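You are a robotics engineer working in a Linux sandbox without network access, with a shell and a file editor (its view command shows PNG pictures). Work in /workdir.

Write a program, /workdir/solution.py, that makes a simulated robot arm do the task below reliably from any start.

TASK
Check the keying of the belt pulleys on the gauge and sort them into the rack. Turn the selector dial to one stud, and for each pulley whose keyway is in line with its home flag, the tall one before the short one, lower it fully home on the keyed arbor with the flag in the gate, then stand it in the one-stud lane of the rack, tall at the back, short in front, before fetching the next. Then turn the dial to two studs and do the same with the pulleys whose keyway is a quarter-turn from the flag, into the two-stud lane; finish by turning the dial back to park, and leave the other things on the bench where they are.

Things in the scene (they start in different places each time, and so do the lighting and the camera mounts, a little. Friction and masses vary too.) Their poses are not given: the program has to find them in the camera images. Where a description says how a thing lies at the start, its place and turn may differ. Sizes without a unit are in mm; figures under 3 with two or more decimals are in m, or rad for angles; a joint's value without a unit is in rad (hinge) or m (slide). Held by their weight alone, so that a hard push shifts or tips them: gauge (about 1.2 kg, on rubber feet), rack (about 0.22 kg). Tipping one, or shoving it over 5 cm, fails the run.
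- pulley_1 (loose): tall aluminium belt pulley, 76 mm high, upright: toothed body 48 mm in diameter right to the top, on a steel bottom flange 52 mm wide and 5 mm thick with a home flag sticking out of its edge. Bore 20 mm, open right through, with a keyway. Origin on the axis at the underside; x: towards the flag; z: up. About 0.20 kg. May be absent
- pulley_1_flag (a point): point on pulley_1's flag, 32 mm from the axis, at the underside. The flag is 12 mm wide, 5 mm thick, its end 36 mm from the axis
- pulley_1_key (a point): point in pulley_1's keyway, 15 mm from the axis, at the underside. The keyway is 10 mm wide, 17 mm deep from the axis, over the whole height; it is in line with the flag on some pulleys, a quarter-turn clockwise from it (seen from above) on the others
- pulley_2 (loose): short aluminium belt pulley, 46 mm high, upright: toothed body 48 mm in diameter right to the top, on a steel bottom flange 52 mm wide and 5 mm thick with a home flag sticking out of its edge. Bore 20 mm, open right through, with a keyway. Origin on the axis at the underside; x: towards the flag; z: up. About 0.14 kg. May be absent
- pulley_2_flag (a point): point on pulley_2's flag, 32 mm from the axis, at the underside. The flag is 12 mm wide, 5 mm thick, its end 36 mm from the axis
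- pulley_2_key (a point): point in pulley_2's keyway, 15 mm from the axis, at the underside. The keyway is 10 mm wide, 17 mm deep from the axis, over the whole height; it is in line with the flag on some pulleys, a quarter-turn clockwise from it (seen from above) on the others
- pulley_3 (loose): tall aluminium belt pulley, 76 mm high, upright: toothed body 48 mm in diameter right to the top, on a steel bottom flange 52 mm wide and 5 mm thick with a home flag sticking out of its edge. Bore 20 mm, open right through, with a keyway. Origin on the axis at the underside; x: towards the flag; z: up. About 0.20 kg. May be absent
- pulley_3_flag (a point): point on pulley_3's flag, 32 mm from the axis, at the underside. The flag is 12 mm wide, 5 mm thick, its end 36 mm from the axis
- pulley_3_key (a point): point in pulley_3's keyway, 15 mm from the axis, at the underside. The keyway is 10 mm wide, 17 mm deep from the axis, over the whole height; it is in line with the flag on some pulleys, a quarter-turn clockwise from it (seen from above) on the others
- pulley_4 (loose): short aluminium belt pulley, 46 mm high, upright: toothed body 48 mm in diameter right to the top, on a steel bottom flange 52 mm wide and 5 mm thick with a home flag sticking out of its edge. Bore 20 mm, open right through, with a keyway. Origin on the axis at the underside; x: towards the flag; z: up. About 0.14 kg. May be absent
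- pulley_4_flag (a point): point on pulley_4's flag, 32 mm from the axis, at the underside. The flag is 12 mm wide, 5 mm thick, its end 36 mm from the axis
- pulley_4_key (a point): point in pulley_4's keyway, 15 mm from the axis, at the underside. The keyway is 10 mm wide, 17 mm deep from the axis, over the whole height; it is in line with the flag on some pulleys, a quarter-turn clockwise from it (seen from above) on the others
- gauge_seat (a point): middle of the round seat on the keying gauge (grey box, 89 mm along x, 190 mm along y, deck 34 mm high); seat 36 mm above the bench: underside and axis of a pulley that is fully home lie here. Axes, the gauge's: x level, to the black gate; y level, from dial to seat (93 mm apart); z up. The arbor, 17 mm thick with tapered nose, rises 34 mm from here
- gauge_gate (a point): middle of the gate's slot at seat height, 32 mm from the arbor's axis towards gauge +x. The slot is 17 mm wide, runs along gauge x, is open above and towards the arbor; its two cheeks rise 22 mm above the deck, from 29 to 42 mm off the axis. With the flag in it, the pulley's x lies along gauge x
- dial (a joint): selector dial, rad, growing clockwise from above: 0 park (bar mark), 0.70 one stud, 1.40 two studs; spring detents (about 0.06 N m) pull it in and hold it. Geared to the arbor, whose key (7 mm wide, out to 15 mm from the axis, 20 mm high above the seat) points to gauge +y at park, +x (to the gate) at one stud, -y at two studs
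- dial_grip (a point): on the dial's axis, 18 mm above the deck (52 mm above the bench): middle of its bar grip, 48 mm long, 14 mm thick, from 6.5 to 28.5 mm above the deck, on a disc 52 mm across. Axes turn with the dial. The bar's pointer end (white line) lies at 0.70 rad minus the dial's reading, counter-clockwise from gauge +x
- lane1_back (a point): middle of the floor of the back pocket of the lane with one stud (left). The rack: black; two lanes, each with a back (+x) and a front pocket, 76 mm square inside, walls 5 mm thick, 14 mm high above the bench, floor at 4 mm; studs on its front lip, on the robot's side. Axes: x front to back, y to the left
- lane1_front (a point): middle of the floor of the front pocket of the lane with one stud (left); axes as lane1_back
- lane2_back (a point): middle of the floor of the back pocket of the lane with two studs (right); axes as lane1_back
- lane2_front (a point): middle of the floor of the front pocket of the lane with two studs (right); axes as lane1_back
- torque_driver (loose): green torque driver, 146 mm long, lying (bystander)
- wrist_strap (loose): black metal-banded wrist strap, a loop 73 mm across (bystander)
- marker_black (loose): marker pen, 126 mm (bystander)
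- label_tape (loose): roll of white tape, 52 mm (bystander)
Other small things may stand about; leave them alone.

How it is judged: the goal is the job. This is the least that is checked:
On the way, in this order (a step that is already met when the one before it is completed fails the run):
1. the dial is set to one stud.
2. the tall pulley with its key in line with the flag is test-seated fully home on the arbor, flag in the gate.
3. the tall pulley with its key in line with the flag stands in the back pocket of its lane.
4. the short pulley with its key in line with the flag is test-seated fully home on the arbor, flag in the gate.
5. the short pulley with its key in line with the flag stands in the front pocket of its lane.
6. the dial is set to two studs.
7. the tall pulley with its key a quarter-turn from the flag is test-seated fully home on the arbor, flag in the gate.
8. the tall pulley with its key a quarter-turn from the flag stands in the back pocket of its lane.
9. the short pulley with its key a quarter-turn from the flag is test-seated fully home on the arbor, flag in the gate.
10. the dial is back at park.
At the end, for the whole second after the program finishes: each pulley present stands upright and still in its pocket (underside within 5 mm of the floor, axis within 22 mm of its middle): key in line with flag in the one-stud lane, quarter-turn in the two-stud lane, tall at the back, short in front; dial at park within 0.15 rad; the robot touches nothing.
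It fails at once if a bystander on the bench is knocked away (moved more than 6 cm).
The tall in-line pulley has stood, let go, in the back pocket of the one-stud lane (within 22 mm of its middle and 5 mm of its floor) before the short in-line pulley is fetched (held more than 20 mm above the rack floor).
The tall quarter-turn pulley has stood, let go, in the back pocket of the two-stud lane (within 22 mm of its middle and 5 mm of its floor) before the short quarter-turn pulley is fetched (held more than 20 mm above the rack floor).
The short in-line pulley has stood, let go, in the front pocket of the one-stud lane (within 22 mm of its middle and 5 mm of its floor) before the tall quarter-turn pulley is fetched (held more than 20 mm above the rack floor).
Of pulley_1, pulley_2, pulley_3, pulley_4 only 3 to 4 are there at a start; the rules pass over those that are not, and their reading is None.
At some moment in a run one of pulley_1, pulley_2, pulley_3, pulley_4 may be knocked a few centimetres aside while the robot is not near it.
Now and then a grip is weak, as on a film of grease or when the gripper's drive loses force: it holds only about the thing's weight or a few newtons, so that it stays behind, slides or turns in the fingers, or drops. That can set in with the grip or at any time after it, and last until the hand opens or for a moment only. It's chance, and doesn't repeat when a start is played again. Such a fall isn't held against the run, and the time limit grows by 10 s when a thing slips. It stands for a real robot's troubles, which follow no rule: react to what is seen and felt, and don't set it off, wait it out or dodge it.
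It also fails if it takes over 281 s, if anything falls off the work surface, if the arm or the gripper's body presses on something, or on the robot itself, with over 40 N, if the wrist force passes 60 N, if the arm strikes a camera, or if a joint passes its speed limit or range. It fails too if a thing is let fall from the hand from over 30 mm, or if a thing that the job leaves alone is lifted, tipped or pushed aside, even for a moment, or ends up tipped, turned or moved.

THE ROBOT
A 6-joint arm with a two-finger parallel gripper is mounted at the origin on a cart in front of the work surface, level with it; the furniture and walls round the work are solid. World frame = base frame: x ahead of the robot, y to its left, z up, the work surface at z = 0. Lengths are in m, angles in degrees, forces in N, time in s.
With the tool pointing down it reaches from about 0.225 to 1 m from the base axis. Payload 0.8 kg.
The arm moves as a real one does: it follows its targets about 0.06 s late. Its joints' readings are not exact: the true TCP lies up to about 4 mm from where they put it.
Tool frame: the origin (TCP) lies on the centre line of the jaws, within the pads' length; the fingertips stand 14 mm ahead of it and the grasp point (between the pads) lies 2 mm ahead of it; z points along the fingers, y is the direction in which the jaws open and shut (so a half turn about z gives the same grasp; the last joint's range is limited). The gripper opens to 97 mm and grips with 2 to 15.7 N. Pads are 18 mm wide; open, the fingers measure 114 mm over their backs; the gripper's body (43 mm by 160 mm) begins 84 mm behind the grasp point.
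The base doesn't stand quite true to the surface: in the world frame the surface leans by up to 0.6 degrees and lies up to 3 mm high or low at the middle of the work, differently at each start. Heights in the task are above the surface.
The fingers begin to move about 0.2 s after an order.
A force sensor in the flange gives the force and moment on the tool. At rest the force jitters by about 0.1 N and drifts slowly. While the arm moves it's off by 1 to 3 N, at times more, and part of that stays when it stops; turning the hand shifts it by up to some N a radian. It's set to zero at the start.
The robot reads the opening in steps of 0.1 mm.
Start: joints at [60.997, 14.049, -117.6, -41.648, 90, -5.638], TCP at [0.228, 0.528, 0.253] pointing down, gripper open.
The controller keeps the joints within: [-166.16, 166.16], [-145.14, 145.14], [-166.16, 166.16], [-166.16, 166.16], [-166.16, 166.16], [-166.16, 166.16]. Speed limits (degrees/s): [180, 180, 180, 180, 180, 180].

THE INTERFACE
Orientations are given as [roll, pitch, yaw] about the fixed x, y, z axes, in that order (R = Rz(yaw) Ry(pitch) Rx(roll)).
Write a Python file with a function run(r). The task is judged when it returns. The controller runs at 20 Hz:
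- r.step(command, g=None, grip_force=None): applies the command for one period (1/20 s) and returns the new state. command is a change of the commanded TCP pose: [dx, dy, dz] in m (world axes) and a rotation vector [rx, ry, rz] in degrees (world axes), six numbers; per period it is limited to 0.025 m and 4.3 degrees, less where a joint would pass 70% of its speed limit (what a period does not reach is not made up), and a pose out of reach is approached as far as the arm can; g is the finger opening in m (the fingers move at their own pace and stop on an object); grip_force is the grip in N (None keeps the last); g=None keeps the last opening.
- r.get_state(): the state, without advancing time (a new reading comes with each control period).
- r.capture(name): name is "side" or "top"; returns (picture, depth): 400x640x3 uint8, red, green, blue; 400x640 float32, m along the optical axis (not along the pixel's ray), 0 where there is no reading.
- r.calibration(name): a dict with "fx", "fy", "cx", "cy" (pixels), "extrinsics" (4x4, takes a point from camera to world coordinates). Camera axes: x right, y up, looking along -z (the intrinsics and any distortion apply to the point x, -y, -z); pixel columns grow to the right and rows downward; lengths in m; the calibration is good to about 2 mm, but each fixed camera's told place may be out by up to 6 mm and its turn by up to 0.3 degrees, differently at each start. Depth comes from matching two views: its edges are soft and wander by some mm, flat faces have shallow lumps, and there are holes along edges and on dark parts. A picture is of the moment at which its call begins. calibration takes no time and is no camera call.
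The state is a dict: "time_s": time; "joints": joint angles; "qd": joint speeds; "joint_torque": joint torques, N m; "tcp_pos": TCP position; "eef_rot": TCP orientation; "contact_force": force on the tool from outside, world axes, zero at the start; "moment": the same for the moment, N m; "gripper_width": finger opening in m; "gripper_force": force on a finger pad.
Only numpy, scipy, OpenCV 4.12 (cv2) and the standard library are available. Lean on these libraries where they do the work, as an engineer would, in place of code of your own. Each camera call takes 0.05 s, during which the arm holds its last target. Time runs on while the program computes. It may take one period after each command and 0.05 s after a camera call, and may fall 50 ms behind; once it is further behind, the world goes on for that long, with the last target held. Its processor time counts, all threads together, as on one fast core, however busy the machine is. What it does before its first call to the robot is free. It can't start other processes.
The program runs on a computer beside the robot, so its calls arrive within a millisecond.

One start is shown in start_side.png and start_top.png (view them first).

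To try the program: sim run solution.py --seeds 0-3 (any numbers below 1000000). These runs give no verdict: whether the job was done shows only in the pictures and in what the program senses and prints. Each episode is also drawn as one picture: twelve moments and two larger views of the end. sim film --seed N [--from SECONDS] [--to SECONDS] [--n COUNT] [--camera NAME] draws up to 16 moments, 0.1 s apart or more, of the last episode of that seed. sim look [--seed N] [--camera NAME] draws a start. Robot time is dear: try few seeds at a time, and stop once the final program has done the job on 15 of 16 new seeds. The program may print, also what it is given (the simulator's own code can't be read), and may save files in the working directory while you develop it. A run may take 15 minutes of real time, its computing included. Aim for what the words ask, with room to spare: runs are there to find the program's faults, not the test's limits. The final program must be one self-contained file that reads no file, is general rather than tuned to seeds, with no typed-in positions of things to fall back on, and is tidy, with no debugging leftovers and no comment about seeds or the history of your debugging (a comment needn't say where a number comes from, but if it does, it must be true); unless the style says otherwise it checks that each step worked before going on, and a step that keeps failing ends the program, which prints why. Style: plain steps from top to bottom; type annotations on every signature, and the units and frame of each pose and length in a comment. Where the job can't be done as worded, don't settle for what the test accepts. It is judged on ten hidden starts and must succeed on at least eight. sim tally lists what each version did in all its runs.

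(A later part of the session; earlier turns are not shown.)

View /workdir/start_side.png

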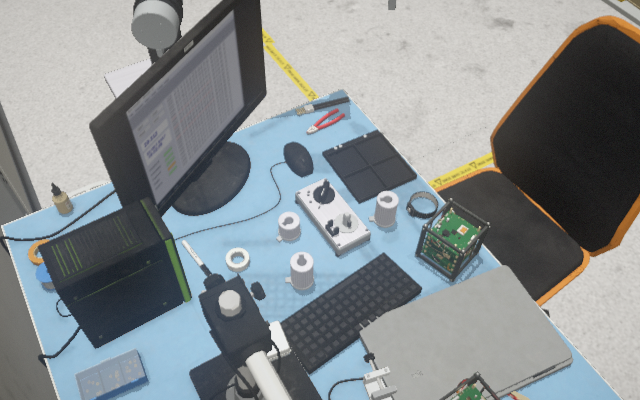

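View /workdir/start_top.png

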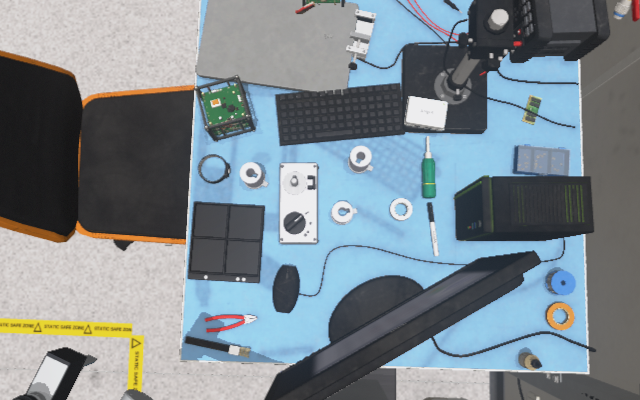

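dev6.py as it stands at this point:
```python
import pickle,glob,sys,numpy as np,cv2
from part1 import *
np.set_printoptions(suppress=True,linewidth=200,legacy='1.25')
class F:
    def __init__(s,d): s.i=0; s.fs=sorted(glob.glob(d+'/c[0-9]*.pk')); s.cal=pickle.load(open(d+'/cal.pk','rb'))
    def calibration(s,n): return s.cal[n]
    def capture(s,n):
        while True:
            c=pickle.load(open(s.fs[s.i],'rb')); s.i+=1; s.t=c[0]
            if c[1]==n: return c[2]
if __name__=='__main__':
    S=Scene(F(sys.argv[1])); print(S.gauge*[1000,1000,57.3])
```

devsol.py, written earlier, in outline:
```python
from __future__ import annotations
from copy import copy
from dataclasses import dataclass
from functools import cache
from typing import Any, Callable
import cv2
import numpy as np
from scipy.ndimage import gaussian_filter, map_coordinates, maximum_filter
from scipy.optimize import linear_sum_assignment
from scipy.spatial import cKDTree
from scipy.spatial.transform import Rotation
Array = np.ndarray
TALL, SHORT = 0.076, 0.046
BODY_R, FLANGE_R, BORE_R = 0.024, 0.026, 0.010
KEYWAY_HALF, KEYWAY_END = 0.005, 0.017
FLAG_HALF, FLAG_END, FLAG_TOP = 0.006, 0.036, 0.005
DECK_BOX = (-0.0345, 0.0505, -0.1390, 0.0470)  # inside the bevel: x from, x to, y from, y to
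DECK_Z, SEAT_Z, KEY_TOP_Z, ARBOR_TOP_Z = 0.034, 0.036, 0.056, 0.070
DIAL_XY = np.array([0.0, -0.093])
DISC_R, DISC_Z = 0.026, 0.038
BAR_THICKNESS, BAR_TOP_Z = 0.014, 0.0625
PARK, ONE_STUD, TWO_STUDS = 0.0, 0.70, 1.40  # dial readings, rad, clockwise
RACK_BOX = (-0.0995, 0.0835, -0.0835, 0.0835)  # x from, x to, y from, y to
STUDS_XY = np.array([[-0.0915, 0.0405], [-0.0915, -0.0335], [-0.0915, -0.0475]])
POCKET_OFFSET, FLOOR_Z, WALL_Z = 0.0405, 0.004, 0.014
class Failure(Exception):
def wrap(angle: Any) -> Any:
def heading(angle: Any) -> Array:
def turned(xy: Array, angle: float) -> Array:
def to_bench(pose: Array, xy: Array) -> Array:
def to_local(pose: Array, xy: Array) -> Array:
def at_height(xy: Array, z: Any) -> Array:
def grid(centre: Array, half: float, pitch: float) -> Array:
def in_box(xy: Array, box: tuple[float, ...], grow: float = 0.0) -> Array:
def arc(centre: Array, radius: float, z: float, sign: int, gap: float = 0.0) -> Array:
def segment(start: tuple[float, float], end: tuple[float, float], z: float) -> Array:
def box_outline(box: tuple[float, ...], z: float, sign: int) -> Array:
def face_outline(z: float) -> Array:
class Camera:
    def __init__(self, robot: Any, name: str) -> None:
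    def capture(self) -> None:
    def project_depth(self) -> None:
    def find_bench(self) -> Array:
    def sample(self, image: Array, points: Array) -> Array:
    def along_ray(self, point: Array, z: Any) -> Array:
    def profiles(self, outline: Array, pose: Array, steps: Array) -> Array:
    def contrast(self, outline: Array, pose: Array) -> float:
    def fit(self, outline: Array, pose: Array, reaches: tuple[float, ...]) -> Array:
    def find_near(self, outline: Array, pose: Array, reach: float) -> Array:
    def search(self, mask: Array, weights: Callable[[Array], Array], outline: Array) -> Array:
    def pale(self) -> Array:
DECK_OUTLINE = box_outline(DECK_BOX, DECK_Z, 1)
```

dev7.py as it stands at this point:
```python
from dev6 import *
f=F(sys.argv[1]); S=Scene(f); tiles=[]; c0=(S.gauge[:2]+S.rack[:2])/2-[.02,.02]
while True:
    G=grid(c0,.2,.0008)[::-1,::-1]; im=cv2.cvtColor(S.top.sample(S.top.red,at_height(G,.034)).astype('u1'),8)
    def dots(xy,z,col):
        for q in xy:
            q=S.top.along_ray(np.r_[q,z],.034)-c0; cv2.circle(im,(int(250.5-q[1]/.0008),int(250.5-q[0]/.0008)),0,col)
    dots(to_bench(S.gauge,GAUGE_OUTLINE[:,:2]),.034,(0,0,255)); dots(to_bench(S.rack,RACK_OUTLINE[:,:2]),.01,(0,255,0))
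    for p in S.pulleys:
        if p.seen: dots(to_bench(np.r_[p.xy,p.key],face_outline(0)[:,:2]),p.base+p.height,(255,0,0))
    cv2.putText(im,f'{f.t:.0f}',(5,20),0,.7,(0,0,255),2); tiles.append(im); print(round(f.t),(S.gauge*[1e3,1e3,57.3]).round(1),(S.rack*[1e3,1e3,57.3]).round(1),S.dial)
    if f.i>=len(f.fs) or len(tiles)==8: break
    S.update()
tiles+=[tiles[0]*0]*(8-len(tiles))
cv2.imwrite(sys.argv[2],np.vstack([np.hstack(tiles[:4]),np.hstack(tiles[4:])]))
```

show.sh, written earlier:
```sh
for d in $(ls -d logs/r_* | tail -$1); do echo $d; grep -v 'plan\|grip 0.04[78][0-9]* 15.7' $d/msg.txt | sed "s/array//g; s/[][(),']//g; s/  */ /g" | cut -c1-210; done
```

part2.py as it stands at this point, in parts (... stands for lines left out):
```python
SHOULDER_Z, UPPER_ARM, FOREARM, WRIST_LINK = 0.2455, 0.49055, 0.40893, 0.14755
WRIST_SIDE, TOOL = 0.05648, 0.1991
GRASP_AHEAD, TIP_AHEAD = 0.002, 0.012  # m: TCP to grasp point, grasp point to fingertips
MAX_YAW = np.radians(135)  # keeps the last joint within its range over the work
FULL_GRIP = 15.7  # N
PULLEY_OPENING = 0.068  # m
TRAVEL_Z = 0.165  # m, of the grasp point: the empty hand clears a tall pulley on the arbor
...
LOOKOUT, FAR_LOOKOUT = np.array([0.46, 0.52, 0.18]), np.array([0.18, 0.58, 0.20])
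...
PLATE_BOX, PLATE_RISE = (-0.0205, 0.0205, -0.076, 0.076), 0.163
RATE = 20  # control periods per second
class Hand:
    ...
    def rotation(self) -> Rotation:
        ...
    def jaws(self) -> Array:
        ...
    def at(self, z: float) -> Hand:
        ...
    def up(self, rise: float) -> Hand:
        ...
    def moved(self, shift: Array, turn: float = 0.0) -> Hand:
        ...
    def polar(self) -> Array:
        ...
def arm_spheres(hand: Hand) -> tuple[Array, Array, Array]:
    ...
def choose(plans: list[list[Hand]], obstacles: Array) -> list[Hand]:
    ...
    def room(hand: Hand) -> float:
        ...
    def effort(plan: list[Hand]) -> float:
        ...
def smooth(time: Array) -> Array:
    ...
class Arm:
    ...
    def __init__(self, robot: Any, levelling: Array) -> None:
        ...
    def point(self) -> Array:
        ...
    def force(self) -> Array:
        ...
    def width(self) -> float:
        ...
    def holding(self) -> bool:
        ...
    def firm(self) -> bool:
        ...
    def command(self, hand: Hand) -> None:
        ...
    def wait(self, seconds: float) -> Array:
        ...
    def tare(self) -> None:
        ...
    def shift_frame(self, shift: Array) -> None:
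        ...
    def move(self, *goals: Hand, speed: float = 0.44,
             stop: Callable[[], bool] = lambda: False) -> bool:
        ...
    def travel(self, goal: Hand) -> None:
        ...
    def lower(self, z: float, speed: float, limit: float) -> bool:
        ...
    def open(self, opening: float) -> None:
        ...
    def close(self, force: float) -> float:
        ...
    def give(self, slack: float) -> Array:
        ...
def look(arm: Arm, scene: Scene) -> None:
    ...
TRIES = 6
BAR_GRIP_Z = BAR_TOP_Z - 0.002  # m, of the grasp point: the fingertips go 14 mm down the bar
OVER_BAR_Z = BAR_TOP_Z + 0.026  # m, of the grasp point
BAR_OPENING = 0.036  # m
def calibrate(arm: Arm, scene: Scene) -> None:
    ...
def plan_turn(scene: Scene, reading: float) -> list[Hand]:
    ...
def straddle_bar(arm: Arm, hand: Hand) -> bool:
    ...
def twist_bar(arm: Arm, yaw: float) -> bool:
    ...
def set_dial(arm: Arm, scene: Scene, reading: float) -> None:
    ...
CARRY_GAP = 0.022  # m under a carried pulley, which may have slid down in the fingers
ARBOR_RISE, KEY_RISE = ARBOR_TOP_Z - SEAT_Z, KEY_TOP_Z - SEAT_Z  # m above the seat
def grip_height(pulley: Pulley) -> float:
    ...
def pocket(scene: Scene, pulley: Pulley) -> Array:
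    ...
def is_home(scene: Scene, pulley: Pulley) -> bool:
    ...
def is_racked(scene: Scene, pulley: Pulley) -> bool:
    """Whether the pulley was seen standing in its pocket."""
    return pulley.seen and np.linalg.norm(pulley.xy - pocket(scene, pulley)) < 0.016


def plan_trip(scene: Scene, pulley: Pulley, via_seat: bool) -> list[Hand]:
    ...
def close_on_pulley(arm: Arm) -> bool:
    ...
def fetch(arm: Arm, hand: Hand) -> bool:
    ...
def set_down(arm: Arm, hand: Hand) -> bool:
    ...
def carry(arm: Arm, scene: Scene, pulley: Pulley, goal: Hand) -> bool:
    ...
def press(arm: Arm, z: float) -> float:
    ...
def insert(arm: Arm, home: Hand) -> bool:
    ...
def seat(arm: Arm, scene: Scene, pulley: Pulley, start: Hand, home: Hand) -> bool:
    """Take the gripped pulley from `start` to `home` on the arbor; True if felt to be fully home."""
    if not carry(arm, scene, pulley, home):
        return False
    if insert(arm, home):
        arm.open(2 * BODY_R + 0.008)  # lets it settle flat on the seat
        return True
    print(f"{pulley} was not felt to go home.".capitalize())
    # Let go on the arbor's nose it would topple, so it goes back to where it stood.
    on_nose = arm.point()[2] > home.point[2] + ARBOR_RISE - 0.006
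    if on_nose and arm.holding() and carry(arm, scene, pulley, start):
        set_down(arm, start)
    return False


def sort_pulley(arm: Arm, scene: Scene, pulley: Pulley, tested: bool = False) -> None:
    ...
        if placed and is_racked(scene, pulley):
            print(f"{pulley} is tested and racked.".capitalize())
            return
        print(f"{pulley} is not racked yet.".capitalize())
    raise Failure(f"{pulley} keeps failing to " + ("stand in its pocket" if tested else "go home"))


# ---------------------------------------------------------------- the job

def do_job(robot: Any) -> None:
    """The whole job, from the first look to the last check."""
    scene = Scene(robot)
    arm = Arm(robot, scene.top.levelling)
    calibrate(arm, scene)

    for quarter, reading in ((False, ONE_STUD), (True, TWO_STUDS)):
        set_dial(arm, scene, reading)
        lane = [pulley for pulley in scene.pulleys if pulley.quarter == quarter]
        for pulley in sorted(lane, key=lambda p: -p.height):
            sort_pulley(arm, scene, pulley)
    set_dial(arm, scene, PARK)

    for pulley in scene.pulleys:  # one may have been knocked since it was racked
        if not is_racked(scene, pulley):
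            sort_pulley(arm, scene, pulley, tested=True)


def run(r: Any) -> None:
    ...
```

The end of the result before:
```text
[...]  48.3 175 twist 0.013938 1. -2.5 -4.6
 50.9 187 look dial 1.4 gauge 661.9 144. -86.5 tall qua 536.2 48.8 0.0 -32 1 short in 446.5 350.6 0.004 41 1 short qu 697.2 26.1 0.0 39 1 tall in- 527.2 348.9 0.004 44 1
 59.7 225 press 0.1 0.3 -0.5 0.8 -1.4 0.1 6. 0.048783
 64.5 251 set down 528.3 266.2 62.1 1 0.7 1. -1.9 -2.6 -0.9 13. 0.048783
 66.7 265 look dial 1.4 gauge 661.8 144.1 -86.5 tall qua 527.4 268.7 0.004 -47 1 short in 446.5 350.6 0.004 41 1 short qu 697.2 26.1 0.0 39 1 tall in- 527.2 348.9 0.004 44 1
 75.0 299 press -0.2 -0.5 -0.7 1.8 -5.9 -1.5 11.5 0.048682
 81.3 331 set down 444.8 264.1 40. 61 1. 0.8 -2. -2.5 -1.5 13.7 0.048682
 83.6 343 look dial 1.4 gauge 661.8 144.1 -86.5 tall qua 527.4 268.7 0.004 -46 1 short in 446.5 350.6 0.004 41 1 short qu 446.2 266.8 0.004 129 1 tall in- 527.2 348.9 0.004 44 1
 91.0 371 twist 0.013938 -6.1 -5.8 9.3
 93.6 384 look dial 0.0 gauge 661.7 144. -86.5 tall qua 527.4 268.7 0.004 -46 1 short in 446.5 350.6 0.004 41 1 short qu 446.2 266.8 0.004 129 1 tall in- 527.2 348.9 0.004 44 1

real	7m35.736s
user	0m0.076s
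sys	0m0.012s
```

```bash
cd /workdir; export OPENBLAS_NUM_THREADS=1; python3 - <<'E'
s=open('part2.py').read()
s=s.replace('''    return pulley.seen and np.linalg.norm(pulley.xy - pocket(scene, pulley)) < 0.016
''','''    off_middle = turned(pulley.xy - pocket(scene, pulley), -scene.rack[2])
    return pulley.seen and np.abs(off_middle).max() < 0.0145  # the walls allow 12 mm each way
''')
s=s.replace('''        arm.open(2 * BODY_R + 0.008)  # lets it settle flat on the seat
''','''        arm.open(2 * BODY_R + 0.008)  # lets it settle flat on the seat
        arm.wait(0.5)
''')
s=s.replace('''    set_dial(arm, scene, PARK)

    for pulley in scene.pulleys:  # one may have been knocked since it was racked
        if not is_racked(scene, pulley):
            sort_pulley(arm, scene, pulley, tested=True)
''','''
    restore_rack(arm, scene)
    set_dial(arm, scene, PARK)
    restore_rack(arm, scene)
''')
s=s.replace('''# ---------------------------------------------------------------- the job
''','''def restore_rack(arm: Arm, scene: Scene) -> None:
    """Put back any pulley that has been knocked out of its pocket."""
    for pulley in scene.pulleys:
        if not is_racked(scene, pulley):
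            sort_pulley(arm, scene, pulley, tested=True)


# ---------------------------------------------------------------- the job
''')
open('part2.py','w').write(s)
E
cat part1.py part2.py tail.py > devsol.py
cat > clr.py <<'E'
from dev6 import F
import sys,glob,pickle
from devsol import *
for d in sorted(glob.glob('logs/r_*'))[-int(sys.argv[1]):]:
    S=Scene(F(d)); P=S.obstacles(None); P=P[(P[:,2]>.13)&(np.arctan2(P[:,1],P[:,0])<.62)&(np.hypot(P[:,0],P[:,1])>.2)]; P=P@S.top.levelling[:3,:3].T+S.top.levelling[:3,3]; T=cKDTree(P); best=[]
    L=pickle.load(open(d+'/log.pk','rb'))
    for s in L[::2]:
        e=np.radians(s['eef_rot']); c,r,w=arm_spheres(Hand(s['tcp_pos']-[0,0,.002],e[2],e[1])); g=(T.query(c)[0]-r).min(0); best.append(g)
    b=np.array(best); print(d,(b.min(0)[:5]*1000).round(),'t',L[2*b[:,0].argmin()]['time_s'],'joint max',np.abs([s['joints'] for s in L]).max(0).round())
E
python3 clr.py 4; time sim run devsol.py --seeds 200-203; bash show.sh 4 | grep -v 'set down\|look'
```

```text
logs/r_1799233022866 [32. 61. 77. 79. 79.] t 80.275 joint max [ 61.  46. 128.  73.  93. 137.]
logs/r_1799233023145 [ 18.  44.  72. 121. 122.] t 7.25 joint max [ 61.  44. 130.  82.  90. 111.]
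logs/r_1799233023465 [22. 48. 77. 86. 89.] t 10.5083 joint max [ 61.  45. 128.  77.  96. 118.]
logs/r_1799233023559 [21. 56. 73. 66. 67.] t 10.7167 joint max [ 61.  46. 128.  74. 100. 134.]
seed 200: ran (94.72 s, 3.27 s of it while the program computed)
  peaks (forces smoothed over 0.04 s; joint_speed as a share of its limit): {'wrist_N': 14.21, 'joint_speed': 0.58}
  printed:
    /workdir/logs/r_1799233729035
    The tall in-line pulley is tested and racked.
    The short in-line pulley is tested and racked.
    The tall quarter-turn pulley is tested and racked.
    The short quarter-turn pulley is tested and racked.
    Done: every pulley is tested and racked, and the dial is at park.
    wall 339
seed 201: ran (95.74 s, 2.99 s of it while the program computed)
  peaks (forces smoothed over 0.04 s; joint_speed as a share of its limit): {'wrist_N': 17.34, 'joint_speed': 0.59}
  printed:
    /workdir/logs/r_1799233726844
    The tall in-line pulley is tested and racked.
    The short in-line pulley is tested and racked.
    The tall quarter-turn pulley is tested and racked.
    The short quarter-turn pulley is tested and racked.
    Done: every pulley is tested and racked, and the dial is at park.
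    wall 339
seed 202: ran (95.21 s, 3.61 s of it while the program computed)
  peaks (forces smoothed over 0.04 s; joint_speed as a share of its limit): {'wrist_N': 16.43, 'joint_speed': 0.55}
  printed:
    /workdir/logs/r_1799233726966
    The tall in-line pulley is tested and racked.
    The short in-line pulley is tested and racked.
    The tall quarter-turn pulley is tested and racked.
    The short quarter-turn pulley is tested and racked.
    Done: every pulley is tested and racked, and the dial is at park.
    wall 364
seed 203: stopped at 108.60 s: the arm or the gripper's body pressed on something with over 40 N (arm upper on monitor_c0) (108.6 s, 4.61 s of it while the program computed)
  peaks (forces smoothed over 0.04 s; joint_speed as a share of its limit): {'wrist_N': 15.93, 'joint_speed': 0.56}
  printed:
    /workdir/logs/r_1799233727172
    The tall in-line pulley is not racked yet.
    The tall in-line pulley is not racked yet.
    The tall in-line pulley is tested and racked.
    The short in-line pulley is not racked yet.
    The short in-line pulley is tested and racked.
    The tall quarter-turn pulley is not racked yet.
    The tall quarter-turn pulley is not racked yet.
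    The tall quarter-turn pulley is tested and racked.
    wall 497
seed 200 drawn, picture: /workdir/pics/film_59_200.png
seed 201 drawn, picture: /workdir/pics/film_59_201.png
seed 202 drawn, picture: /workdir/pics/film_59_202.png
seed 203 drawn, picture: /workdir/pics/film_59_203.png
4 run
logs/r_1799233726844
 3.4 23 sight 0.8390085101127625 -0.11437556436695367
 5.7 31 calibrated -0. -2.9 -5.7
 10.0 46 twist 0.013938 -3.6 -3.2 10.7
 21.3 89 press 0.5 0.7 0.1 0.0 -2.5 -0.3 7.6 0.048177
 36.9 146 press 0.8 0.2 -0.5 0.0 -3. -0.3 11.7 0.047975000000000004
 50.4 188 twist 0.013938 3.8 1.2 -1.9
 62.0 226 press 0.4 0.4 -0.1 0.0 -1.7 1. 6.4 0.048682
 77.0 279 press -0.4 -0.7 -0.2 0.0 -7. -1.4 13.7 0.048783
 91.7 328 twist 0.013938 -7.4 -2.2 11.8
logs/r_1799233726966
 4.0 23 sight 0.9206737279891968 0.037854501930094084
 6.7 30 calibrated -3.1 2.4 -11. 
 11.0 41 twist 0.014039000000000001 -3.9 -3. 8.8
 21.6 76 press 0.9 0.7 -0.5 0.2 -0.9 -0. 6.4 0.048076
 36.5 135 press -0.4 0.2 0.1 0.0 -4.9 -0.6 8.7 0.048682
 49.7 181 twist 0.013938 3.5 0.6 11.2
 60.5 217 press 0.5 0.4 0.2 0.0 -4.2 -0.2 9.4 0.048581
 76.8 283 press 0.2 -0.7 0.1 1.6 -2.2 0.1 10.4 0.048278
 91.3 351 twist 0.014039000000000001 -5.9 0.6 12.7
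logs/r_1799233727172
 4.2 25 sight 0.9018661379814148 0.1829656515776382
 5.9 29 calibrated 0. -6.8 1.2
 10.2 39 twist 0.014039000000000001 -5.2 -3.4 8.8
 20.8 79 press 0.8 0.6 -0.5 0.0 -3. -0.1 10.8 0.047571
 31.3 117 grip 0.051308 15.0 -0. 0.2 -1. 
 36.4 145 grip 0.049187 15.2 0.2 0.3 -0.1
 49.9 206 press -0.9 -0.7 -1.2 2.7 -5.9 -2.3 13.1 0.048278
 60.1 254 grip 0.050904 15.1 -0.3 0.1 -0.1
 70.6 296 twist 0.013938 2.2 0.5 -3. 
 80.5 341 press -0.1 -1.1 0.5 0.0 -2. 0.3 7.3 0.04848
 91.2 391 grip 0.050803 15.1 0.3 -0.6 -0.5
 99.7 447 grip 0.048682 15.4 0.6 0.1 1.8
logs/r_1799233729035
 3.6 26 sight 0.910396158695221 0.03894073977805786
 6.2 32 calibrated 3.6 4.5 -9.4
 10.4 43 twist 0.013938 -3.2 -4.6 12.8
 20.2 77 press 0.3 0.5 -0.2 0.0 -1.3 -0.7 5. 0.048783
 36.1 134 press -0. 1.2 0.2 0.0 -2.8 0.6 9.2 0.048682
 48.9 181 twist 0.013938 -1. 1.2 10.7
 59.5 218 press 0.7 0.4 0.3 0.0 -2.4 -0.1 8.8 0.047975000000000004
 75.7 280 press 0.6 0.7 0.4 0.0 -2.6 0.1 10.8 0.048177
 90.7 328 twist 0.013938 0.2 0.6 -8. 

real	8m40.527s
user	0m0.050s
sys	0m0.012s
```

```bash
cd /workdir; d=logs/r_1799233727172; sed "s/array//g; s/[][(),']//g; s/  */ /g" $d/msg.txt | cut -c1-220; cat > j.py <<'E'
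import pickle,sys,numpy as np
np.set_printoptions(suppress=True,linewidth=200)
L=pickle.load(open(sys.argv[1]+'/log.pk','rb'))
for s in L[-24::2]: print(round(s['time_s'],2),(s['tcp_pos']*1000).round(),s['eef_rot'].round(),s['joints'].round(1),s['joint_torque'].round(1))
E
python3 j.py $d
```

View /workdir/pics/film_59_203.png

```text
 4.2 25 sight 0.9018661379814148 0.1829656515776382
 5.9 29 calibrated 0. -6.8 1.2
 5.9 29 plan 0.573 0.149 0.06 -52 0 1.0 0.573 0.149 0.06 -92 0 1.0
 10.2 39 twist 0.014039000000000001 -5.2 -3.4 8.8
 12.8 50 look dial 0.7 gauge 668.3 146.2 -92.9 short in 591.1 29.2 0.0 53 1 tall qua 648.7 255.9 0.0 25 1 short qu 692.7 -65.9 0.0 28 1 tall in- 699.1 34.6 0.0 -29 1
 12.9 51 plan 0.699 0.035 0.06 0 10 1.0 0.668 0.146 0.096 28 10 1.0 0.45 0.271 0.064 -14 10 1.0
 16.8 61 grip 0.047571 15.7 -0.1 -0.2 0.1
 20.8 79 press 0.8 0.6 -0.5 0.0 -3. -0.1 10.8 0.047571
 22.0 82 grip 0.047571 15.7 -0. 0.3 2.7
 26.0 96 set down 451.2 271.9 70.5 -14 1.1 0.8 6.5 0.9 -1.1 9.1 0.047571
 28.2 107 look dial 0.7 gauge 668.3 146.2 -92.9 short in 591.1 29.2 0.0 53 1 tall qua 648.7 255.9 0.0 25 1 short qu 650.8 -72.6 0.0 32 1 tall in- 459.2 274.9 0.004 -39 1
 28.4 108 plan 0.459 0.275 0.064 -30 10 0.99 0.447 0.271 0.064 65 10 1.0
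 31.3 117 grip 0.051308 15.0 -0. 0.2 -1. 
 33.4 133 look dial 0.7 gauge 668.3 146.2 -92.9 short in 591.1 29.2 0.0 53 1 tall qua 648.7 255.9 0.0 25 1 short qu 650.8 -72.6 0.0 33 1 tall in- 461.1 278.3 0.004 -42 1
 33.5 134 plan 0.461 0.278 0.064 -15 10 1.0 0.45 0.271 0.064 -8 10 1.0
 36.4 145 grip 0.049187 15.2 0.2 0.3 -0.1
 39.0 161 set down 451.4 271.7 66. -8 1.2 0.7 2. 0.8 -0.6 4.5 0.049187
 41.1 174 look dial 0.7 gauge 668.3 146.2 -92.9 short in 591.1 29.2 0.0 53 1 tall qua 648.7 255.9 0.0 25 1 short qu 650.8 -72.6 0.0 32 1 tall in- 453.6 273.2 0.004 -36 1
 41.4 176 plan 0.591 0.029 0.038 -15 15 1.0 0.668 0.146 0.074 -69 15 1.0 0.526 0.27 0.042 -21 15 1.0
 45.3 190 grip 0.048278 15.7 -0.3 -0.5 -0.4
 49.9 206 press -0.9 -0.7 -1.2 2.7 -5.9 -2.3 13.1 0.048278
 51.1 211 grip 0.048177 15.7 -0.5 -0.1 4.6
 54.8 231 set down 526.6 270.7 48.4 -21 0.9 0.4 6.4 0. -2.5 9.8 0.048177
 57.0 244 look dial 0.7 gauge 667.6 146.2 -93. short in 532.1 275.1 0.004 46 1 tall qua 648.7 255.9 0.0 25 1 short qu 650.8 -72.6 0.0 33 1 tall in- 453.6 273.2 0.004 -36 1
 57.1 244 plan 0.532 0.275 0.042 -45 0 1.0 0.526 0.27 0.042 -36 0 1.0
 60.1 254 grip 0.050904 15.1 -0.3 0.1 -0.1
 62.9 264 set down 526.8 270.9 42.3 -36 1.1 0.7 0.3 0.4 -0.5 8.2 0.050803
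 65.0 277 look dial 0.7 gauge 667.6 146.2 -93. short in 530.5 273.9 0.004 54 1 tall qua 648.7 255.9 0.0 25 1 short qu 650.8 -72.6 0.0 33 1 tall in- 453.6 273.2 0.004 -37 1
 65.1 277 plan 0.575 0.151 0.06 87 0 1.0 0.575 0.151 0.06 47 0 1.0
 70.6 296 twist 0.013938 2.2 0.5 -3. 
 73.2 310 look dial 1.4 gauge 668.5 146.2 -93.2 short in 530.6 273.7 0.004 55 1 tall qua 648.7 255.9 0.0 25 1 short qu 650.8 -72.6 0.0 33 1 tall in- 453.6 273.2 0.004 -35 1
 73.3 311 plan 0.649 0.256 0.06 15 0 1.0 0.669 0.146 0.096 -11 0 1.0 0.445 0.352 0.064 37 0 1.0
 76.4 320 grip 0.04848 15.7 -0.1 -0.5 -0.1
 80.5 341 press -0.1 -1.1 0.5 0.0 -2. 0.3 7.3 0.04848
 81.7 345 grip 0.04848 15.7 0. 1. 4.6
 86.0 368 set down 446.7 353.8 71.5 37 1.2 1.7 7.5 1.4 -1.6 11. 0.04848
 87.9 380 look dial 1.4 gauge 668. 145.8 -93.2 short in 530.6 273.7 0.004 55 1 tall qua 452.7 358.8 0.004 -125 1 short qu 650.8 -72.6 0.0 33 1 tall in- 453.6 273.2 0.004 -37 1
 88.0 380 plan 0.453 0.359 0.064 -30 0 1.0 0.448 0.352 0.064 44 0 1.0
 91.2 391 grip 0.050803 15.1 0.3 -0.6 -0.5
 95.0 418 set down 449.3 352.8 68. 44 1. 0.9 4. 1.2 0.4 5.3 0.050803
 96.8 433 look dial 1.4 gauge 668. 145.8 -93.2 short in 530.5 273.9 0.004 55 1 tall qua 456.5 341.6 0.004 88 1 short qu 650.8 -72.6 0.0 33 1 tall in- 453.6 273.2 0.004 -35 1
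 96.9 434 plan 0.457 0.342 0.064 30 0 1.0 0.445 0.349 0.064 80 0 1.0
 99.7 447 grip 0.048682 15.4 0.6 0.1 1.8
 103.1 466 set down 446.3 350.1 67.9 80 0.8 0.8 3.9 0.5 -0.8 6.1 0.048682
 104.9 480 look dial 1.4 gauge 668. 145.8 -93.2 short in 530.7 273.7 0.004 55 1 tall qua 460.6 344.8 0.004 150 1 short qu 650.8 -72.6 0.0 33 1 tall in- 453.6 273.2 0.004 -35 1
 105.3 483 plan 0.651 -0.073 0.038 120 40 1.0 0.668 0.146 0.074 86 40 1.0 0.529 0.351 0.042 44 40 1.0
107.41 [656. -67. 170.] [179.  40. 118.] [  -1.3   36.7 -119.6  -89.1   56.7 -126.8] [-3.3 -4.5  1.9 -2.4  0.1 -0.3]
107.51 [655. -75. 164.] [179.  40. 119.] [  -2.1   37.9 -120.1  -92.5   57.  -128.9] [-2.5  4.3  1.4 -2.3  0.1 -0.3]
107.61 [655. -77. 147.] [179.  40. 119.] [  -2.3   40.2 -120.2  -95.3   57.1 -129.5] [-3.8  0.7  2.  -2.5  0.1 -0.2]
107.71 [653. -77. 123.] [180.  40. 120.] [  -2.3   43.2 -120.2  -98.    57.1 -129.5] [-3.2 -4.6  5.5 -2.5  0.1 -0.2]
107.81 [650. -77.  98.] [-180.   40.  120.] [  -2.3   46.1 -120.2 -100.4   57.1 -129.5] [ -3.2 -12.5   8.3  -2.6   0.   -0.2]
107.91 [649. -77.  80.] [-180.   40.  120.] [  -2.3   48.3 -119.9 -102.1   57.1 -129.5] [ -3.3 -21.1   7.1  -2.6  -0.   -0.2]
108.01 [649. -77.  75.] [-180.   40.  120.] [  -2.3   49.  -119.8 -102.6   57.1 -129.6] [ -4.1 -18.7   6.9  -2.5   0.   -0.2]
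108.11 [650. -77.  76.] [-180.   40.  120.] [  -2.3   49.  -119.7 -102.7   57.2 -129.6] [ -4.8 -24.2   6.6  -2.4   0.   -0.2]
108.21 [650. -77.  76.] [-180.   40.  120.] [  -2.3   49.  -119.7 -102.8   57.2 -129.6] [ -5.6 -27.1   6.5  -2.4   0.   -0.2]
108.31 [650. -77.  77.] [180.  40. 120.] [  -2.4   49.  -119.7 -103.1   57.2 -129.6] [-4.5 -4.4  7.1 -2.3  0.1 -0.2]
108.41 [651. -78.  74.] [179.  40. 120.] [  -2.4   49.4 -119.5 -103.6   57.2 -129.6] [-4.5 -7.2  6.5 -2.4  0.1 -0.2]
108.51 [651. -78.  68.] [180.  40. 120.] [  -2.4   50.2 -119.4 -104.1   57.2 -129.6] [-4.5 -9.6  6.7 -2.4  0.  -0.2]
```

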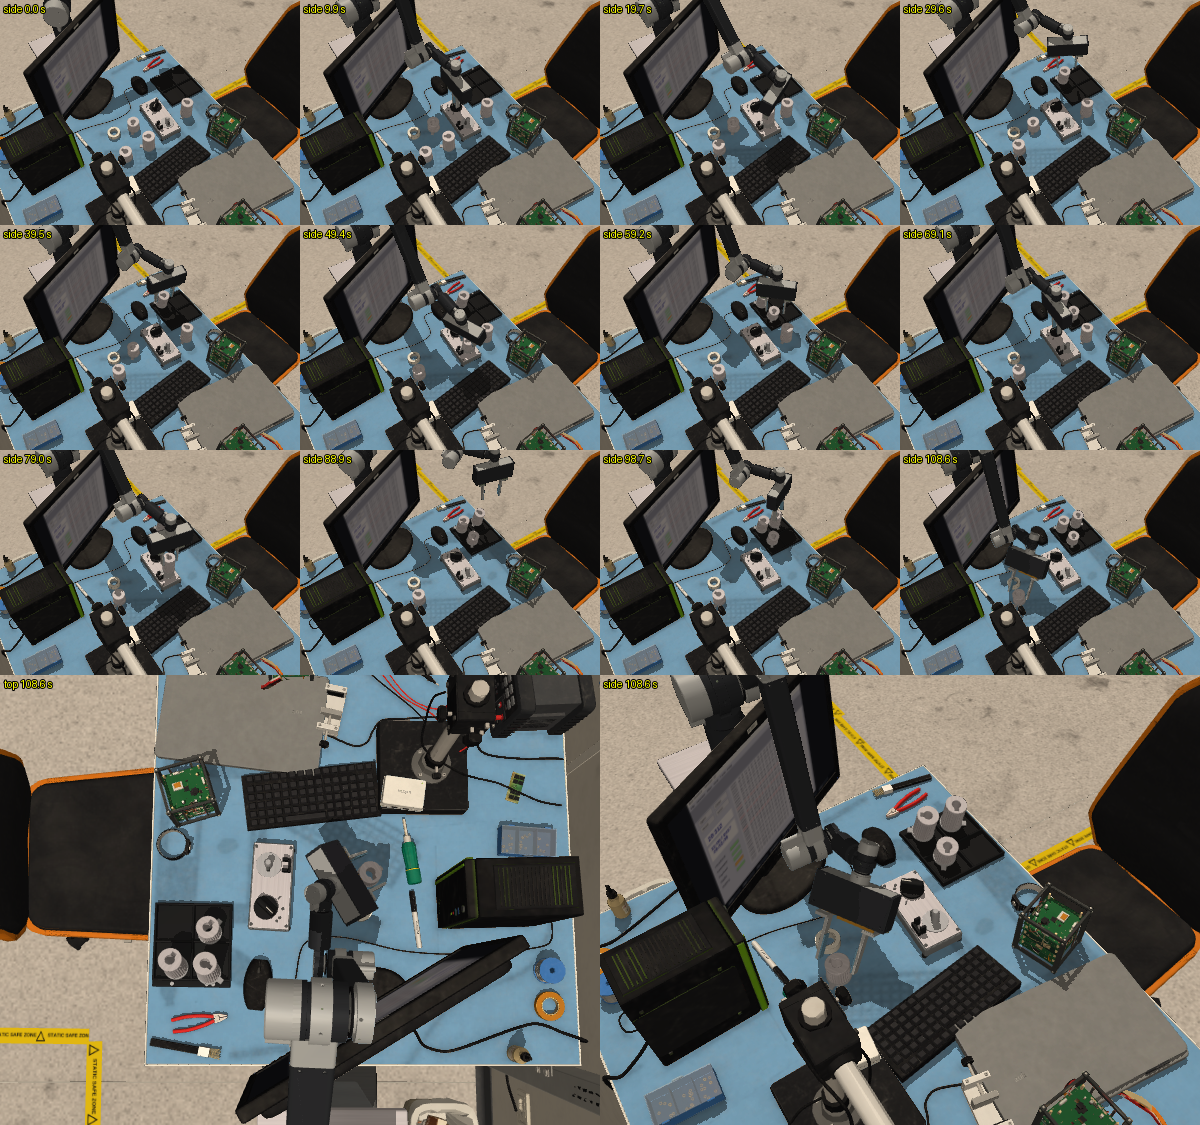

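```bash
cd /workdir; export OPENBLAS_NUM_THREADS=1; cat > ex3.py <<'E'
import numpy as np, pickle
def run(r):
    ims=[];s=r.get_state(); p=np.array(s['tcp_pos'])
    def go(q,T):
        nonlocal p
        d=np.array(q)-p; u=np.linspace(0,1,int(T*20)+1); u=u*u*(3-2*u)
        for du in np.diff(u): r.step(list(d*du)+[0,0,0])
        p=np.array(q)
        for _ in range(5): s=r.step([0]*6)
        ims.append((s,r.capture('top'),r.capture('side'))); print(s['joints'].round(1))
    go([.6,.45,.25],1.6); go([.82,.14,.17],1.6)
    pickle.dump((ims,{n:r.calibration(n) for n in('top','side')}),open('/workdir/data/ex3.pkl','wb'))
E
sim run ex3.py --seeds 203 | head -6; cat > kin4.py <<'E'
import numpy as np,pickle,cv2
ims,cal=pickle.load(open('data/ex3.pkl','rb'))
def world(dep,cal):
    v,u=np.mgrid[:400,:640]
    P=np.stack([(u-cal['cx'])/cal['fx']*dep,-(v-cal['cy'])/cal['fy']*dep,-dep],-1)
    E=cal['extrinsics'];return P@E[:3,:3].T+E[:3,3]
s,t,sd=ims[1]; q=np.radians(s['joints'])
er=np.array([np.cos(q[0]),np.sin(q[0]),0]); et=np.array([-er[1],er[0],0]); ez=np.array([0,0,1.])
f=lambda a:er*np.sin(a)+ez*np.cos(a); u=f(q[1]); n=f(q[1]-np.pi/2)
A=np.zeros((600,1300,3),np.uint8);B=A.copy()
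for k in range(-15,16,5):
    for I in(A,B): cv2.line(I,(0,300+k*20),(1300,300+k*20),(0,0,255) if k==0 else (60,60,60))
for k in range(7):
    for I in(A,B): cv2.line(I,(100+k*200,0),(100+k*200,600),(60,60,60))
for nm,(im,dep) in (('top',t),('side',sd)):
    W=world(dep,cal[nm]); ok=cv2.morphologyEx(dep,cv2.MORPH_GRADIENT,np.ones((3,3)))<.04; m=ok&(dep>0)&(W[...,2]>.15)&(np.abs(W@et)<.15); P=W[m]-ez*.2455
    c=(0,255,0) if nm=='top' else (255,128,255)
    for p in P:
        cv2.circle(A,(int(p@u*2000+100),int(300-p@n*2000)),1,c)
        if p@n>-.06: cv2.circle(B,(int(p@u*2000+100),int(300-p@et*2000)),1,c)
im=np.vstack([t[0][...,::-1],sd[0][...,::-1],ims[0][2][0][...,::-1]])
cv2.imwrite('pics/a.png',np.hstack([np.vstack([A,B]),im]))
E
python3 kin4.py; python3 dev7.py logs/r_1799233727172 pics/b.png | head -2
```

View /workdir/pics/a.png

View /workdir/pics/b.png

```text
seed 203: ran (5.2 s)
  peaks (forces smoothed over 0.04 s; joint_speed as a share of its limit): {'wrist_N': 0.72, 'joint_speed': 0.16}
  printed:
    [ 32.5  31.2 -90.9 -32.1  90.  -34.1]
    [  5.8  44.5 -79.5 -33.9  90.  -60.8]
seed 203 drawn, picture: /workdir/pics/film_60_203.png
0 [665.5 145.6 -92.3] [490.5 309.9 179.1] 0.0
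Traceback (most recent call last):
  File "/workdir/dev7.py", line 13, in <module>
    S.update()
    ~~~~~~~~^^
  File "/workdir/part1.py", line 295, in update
    self.gauge = self.find_gauge()
                 ~~~~~~~~~~~~~~~^^
  File "/workdir/part1.py", line 321, in find_gauge
    raise Failure("the gauge was not found")
part1.Failure: the gauge was not found
```

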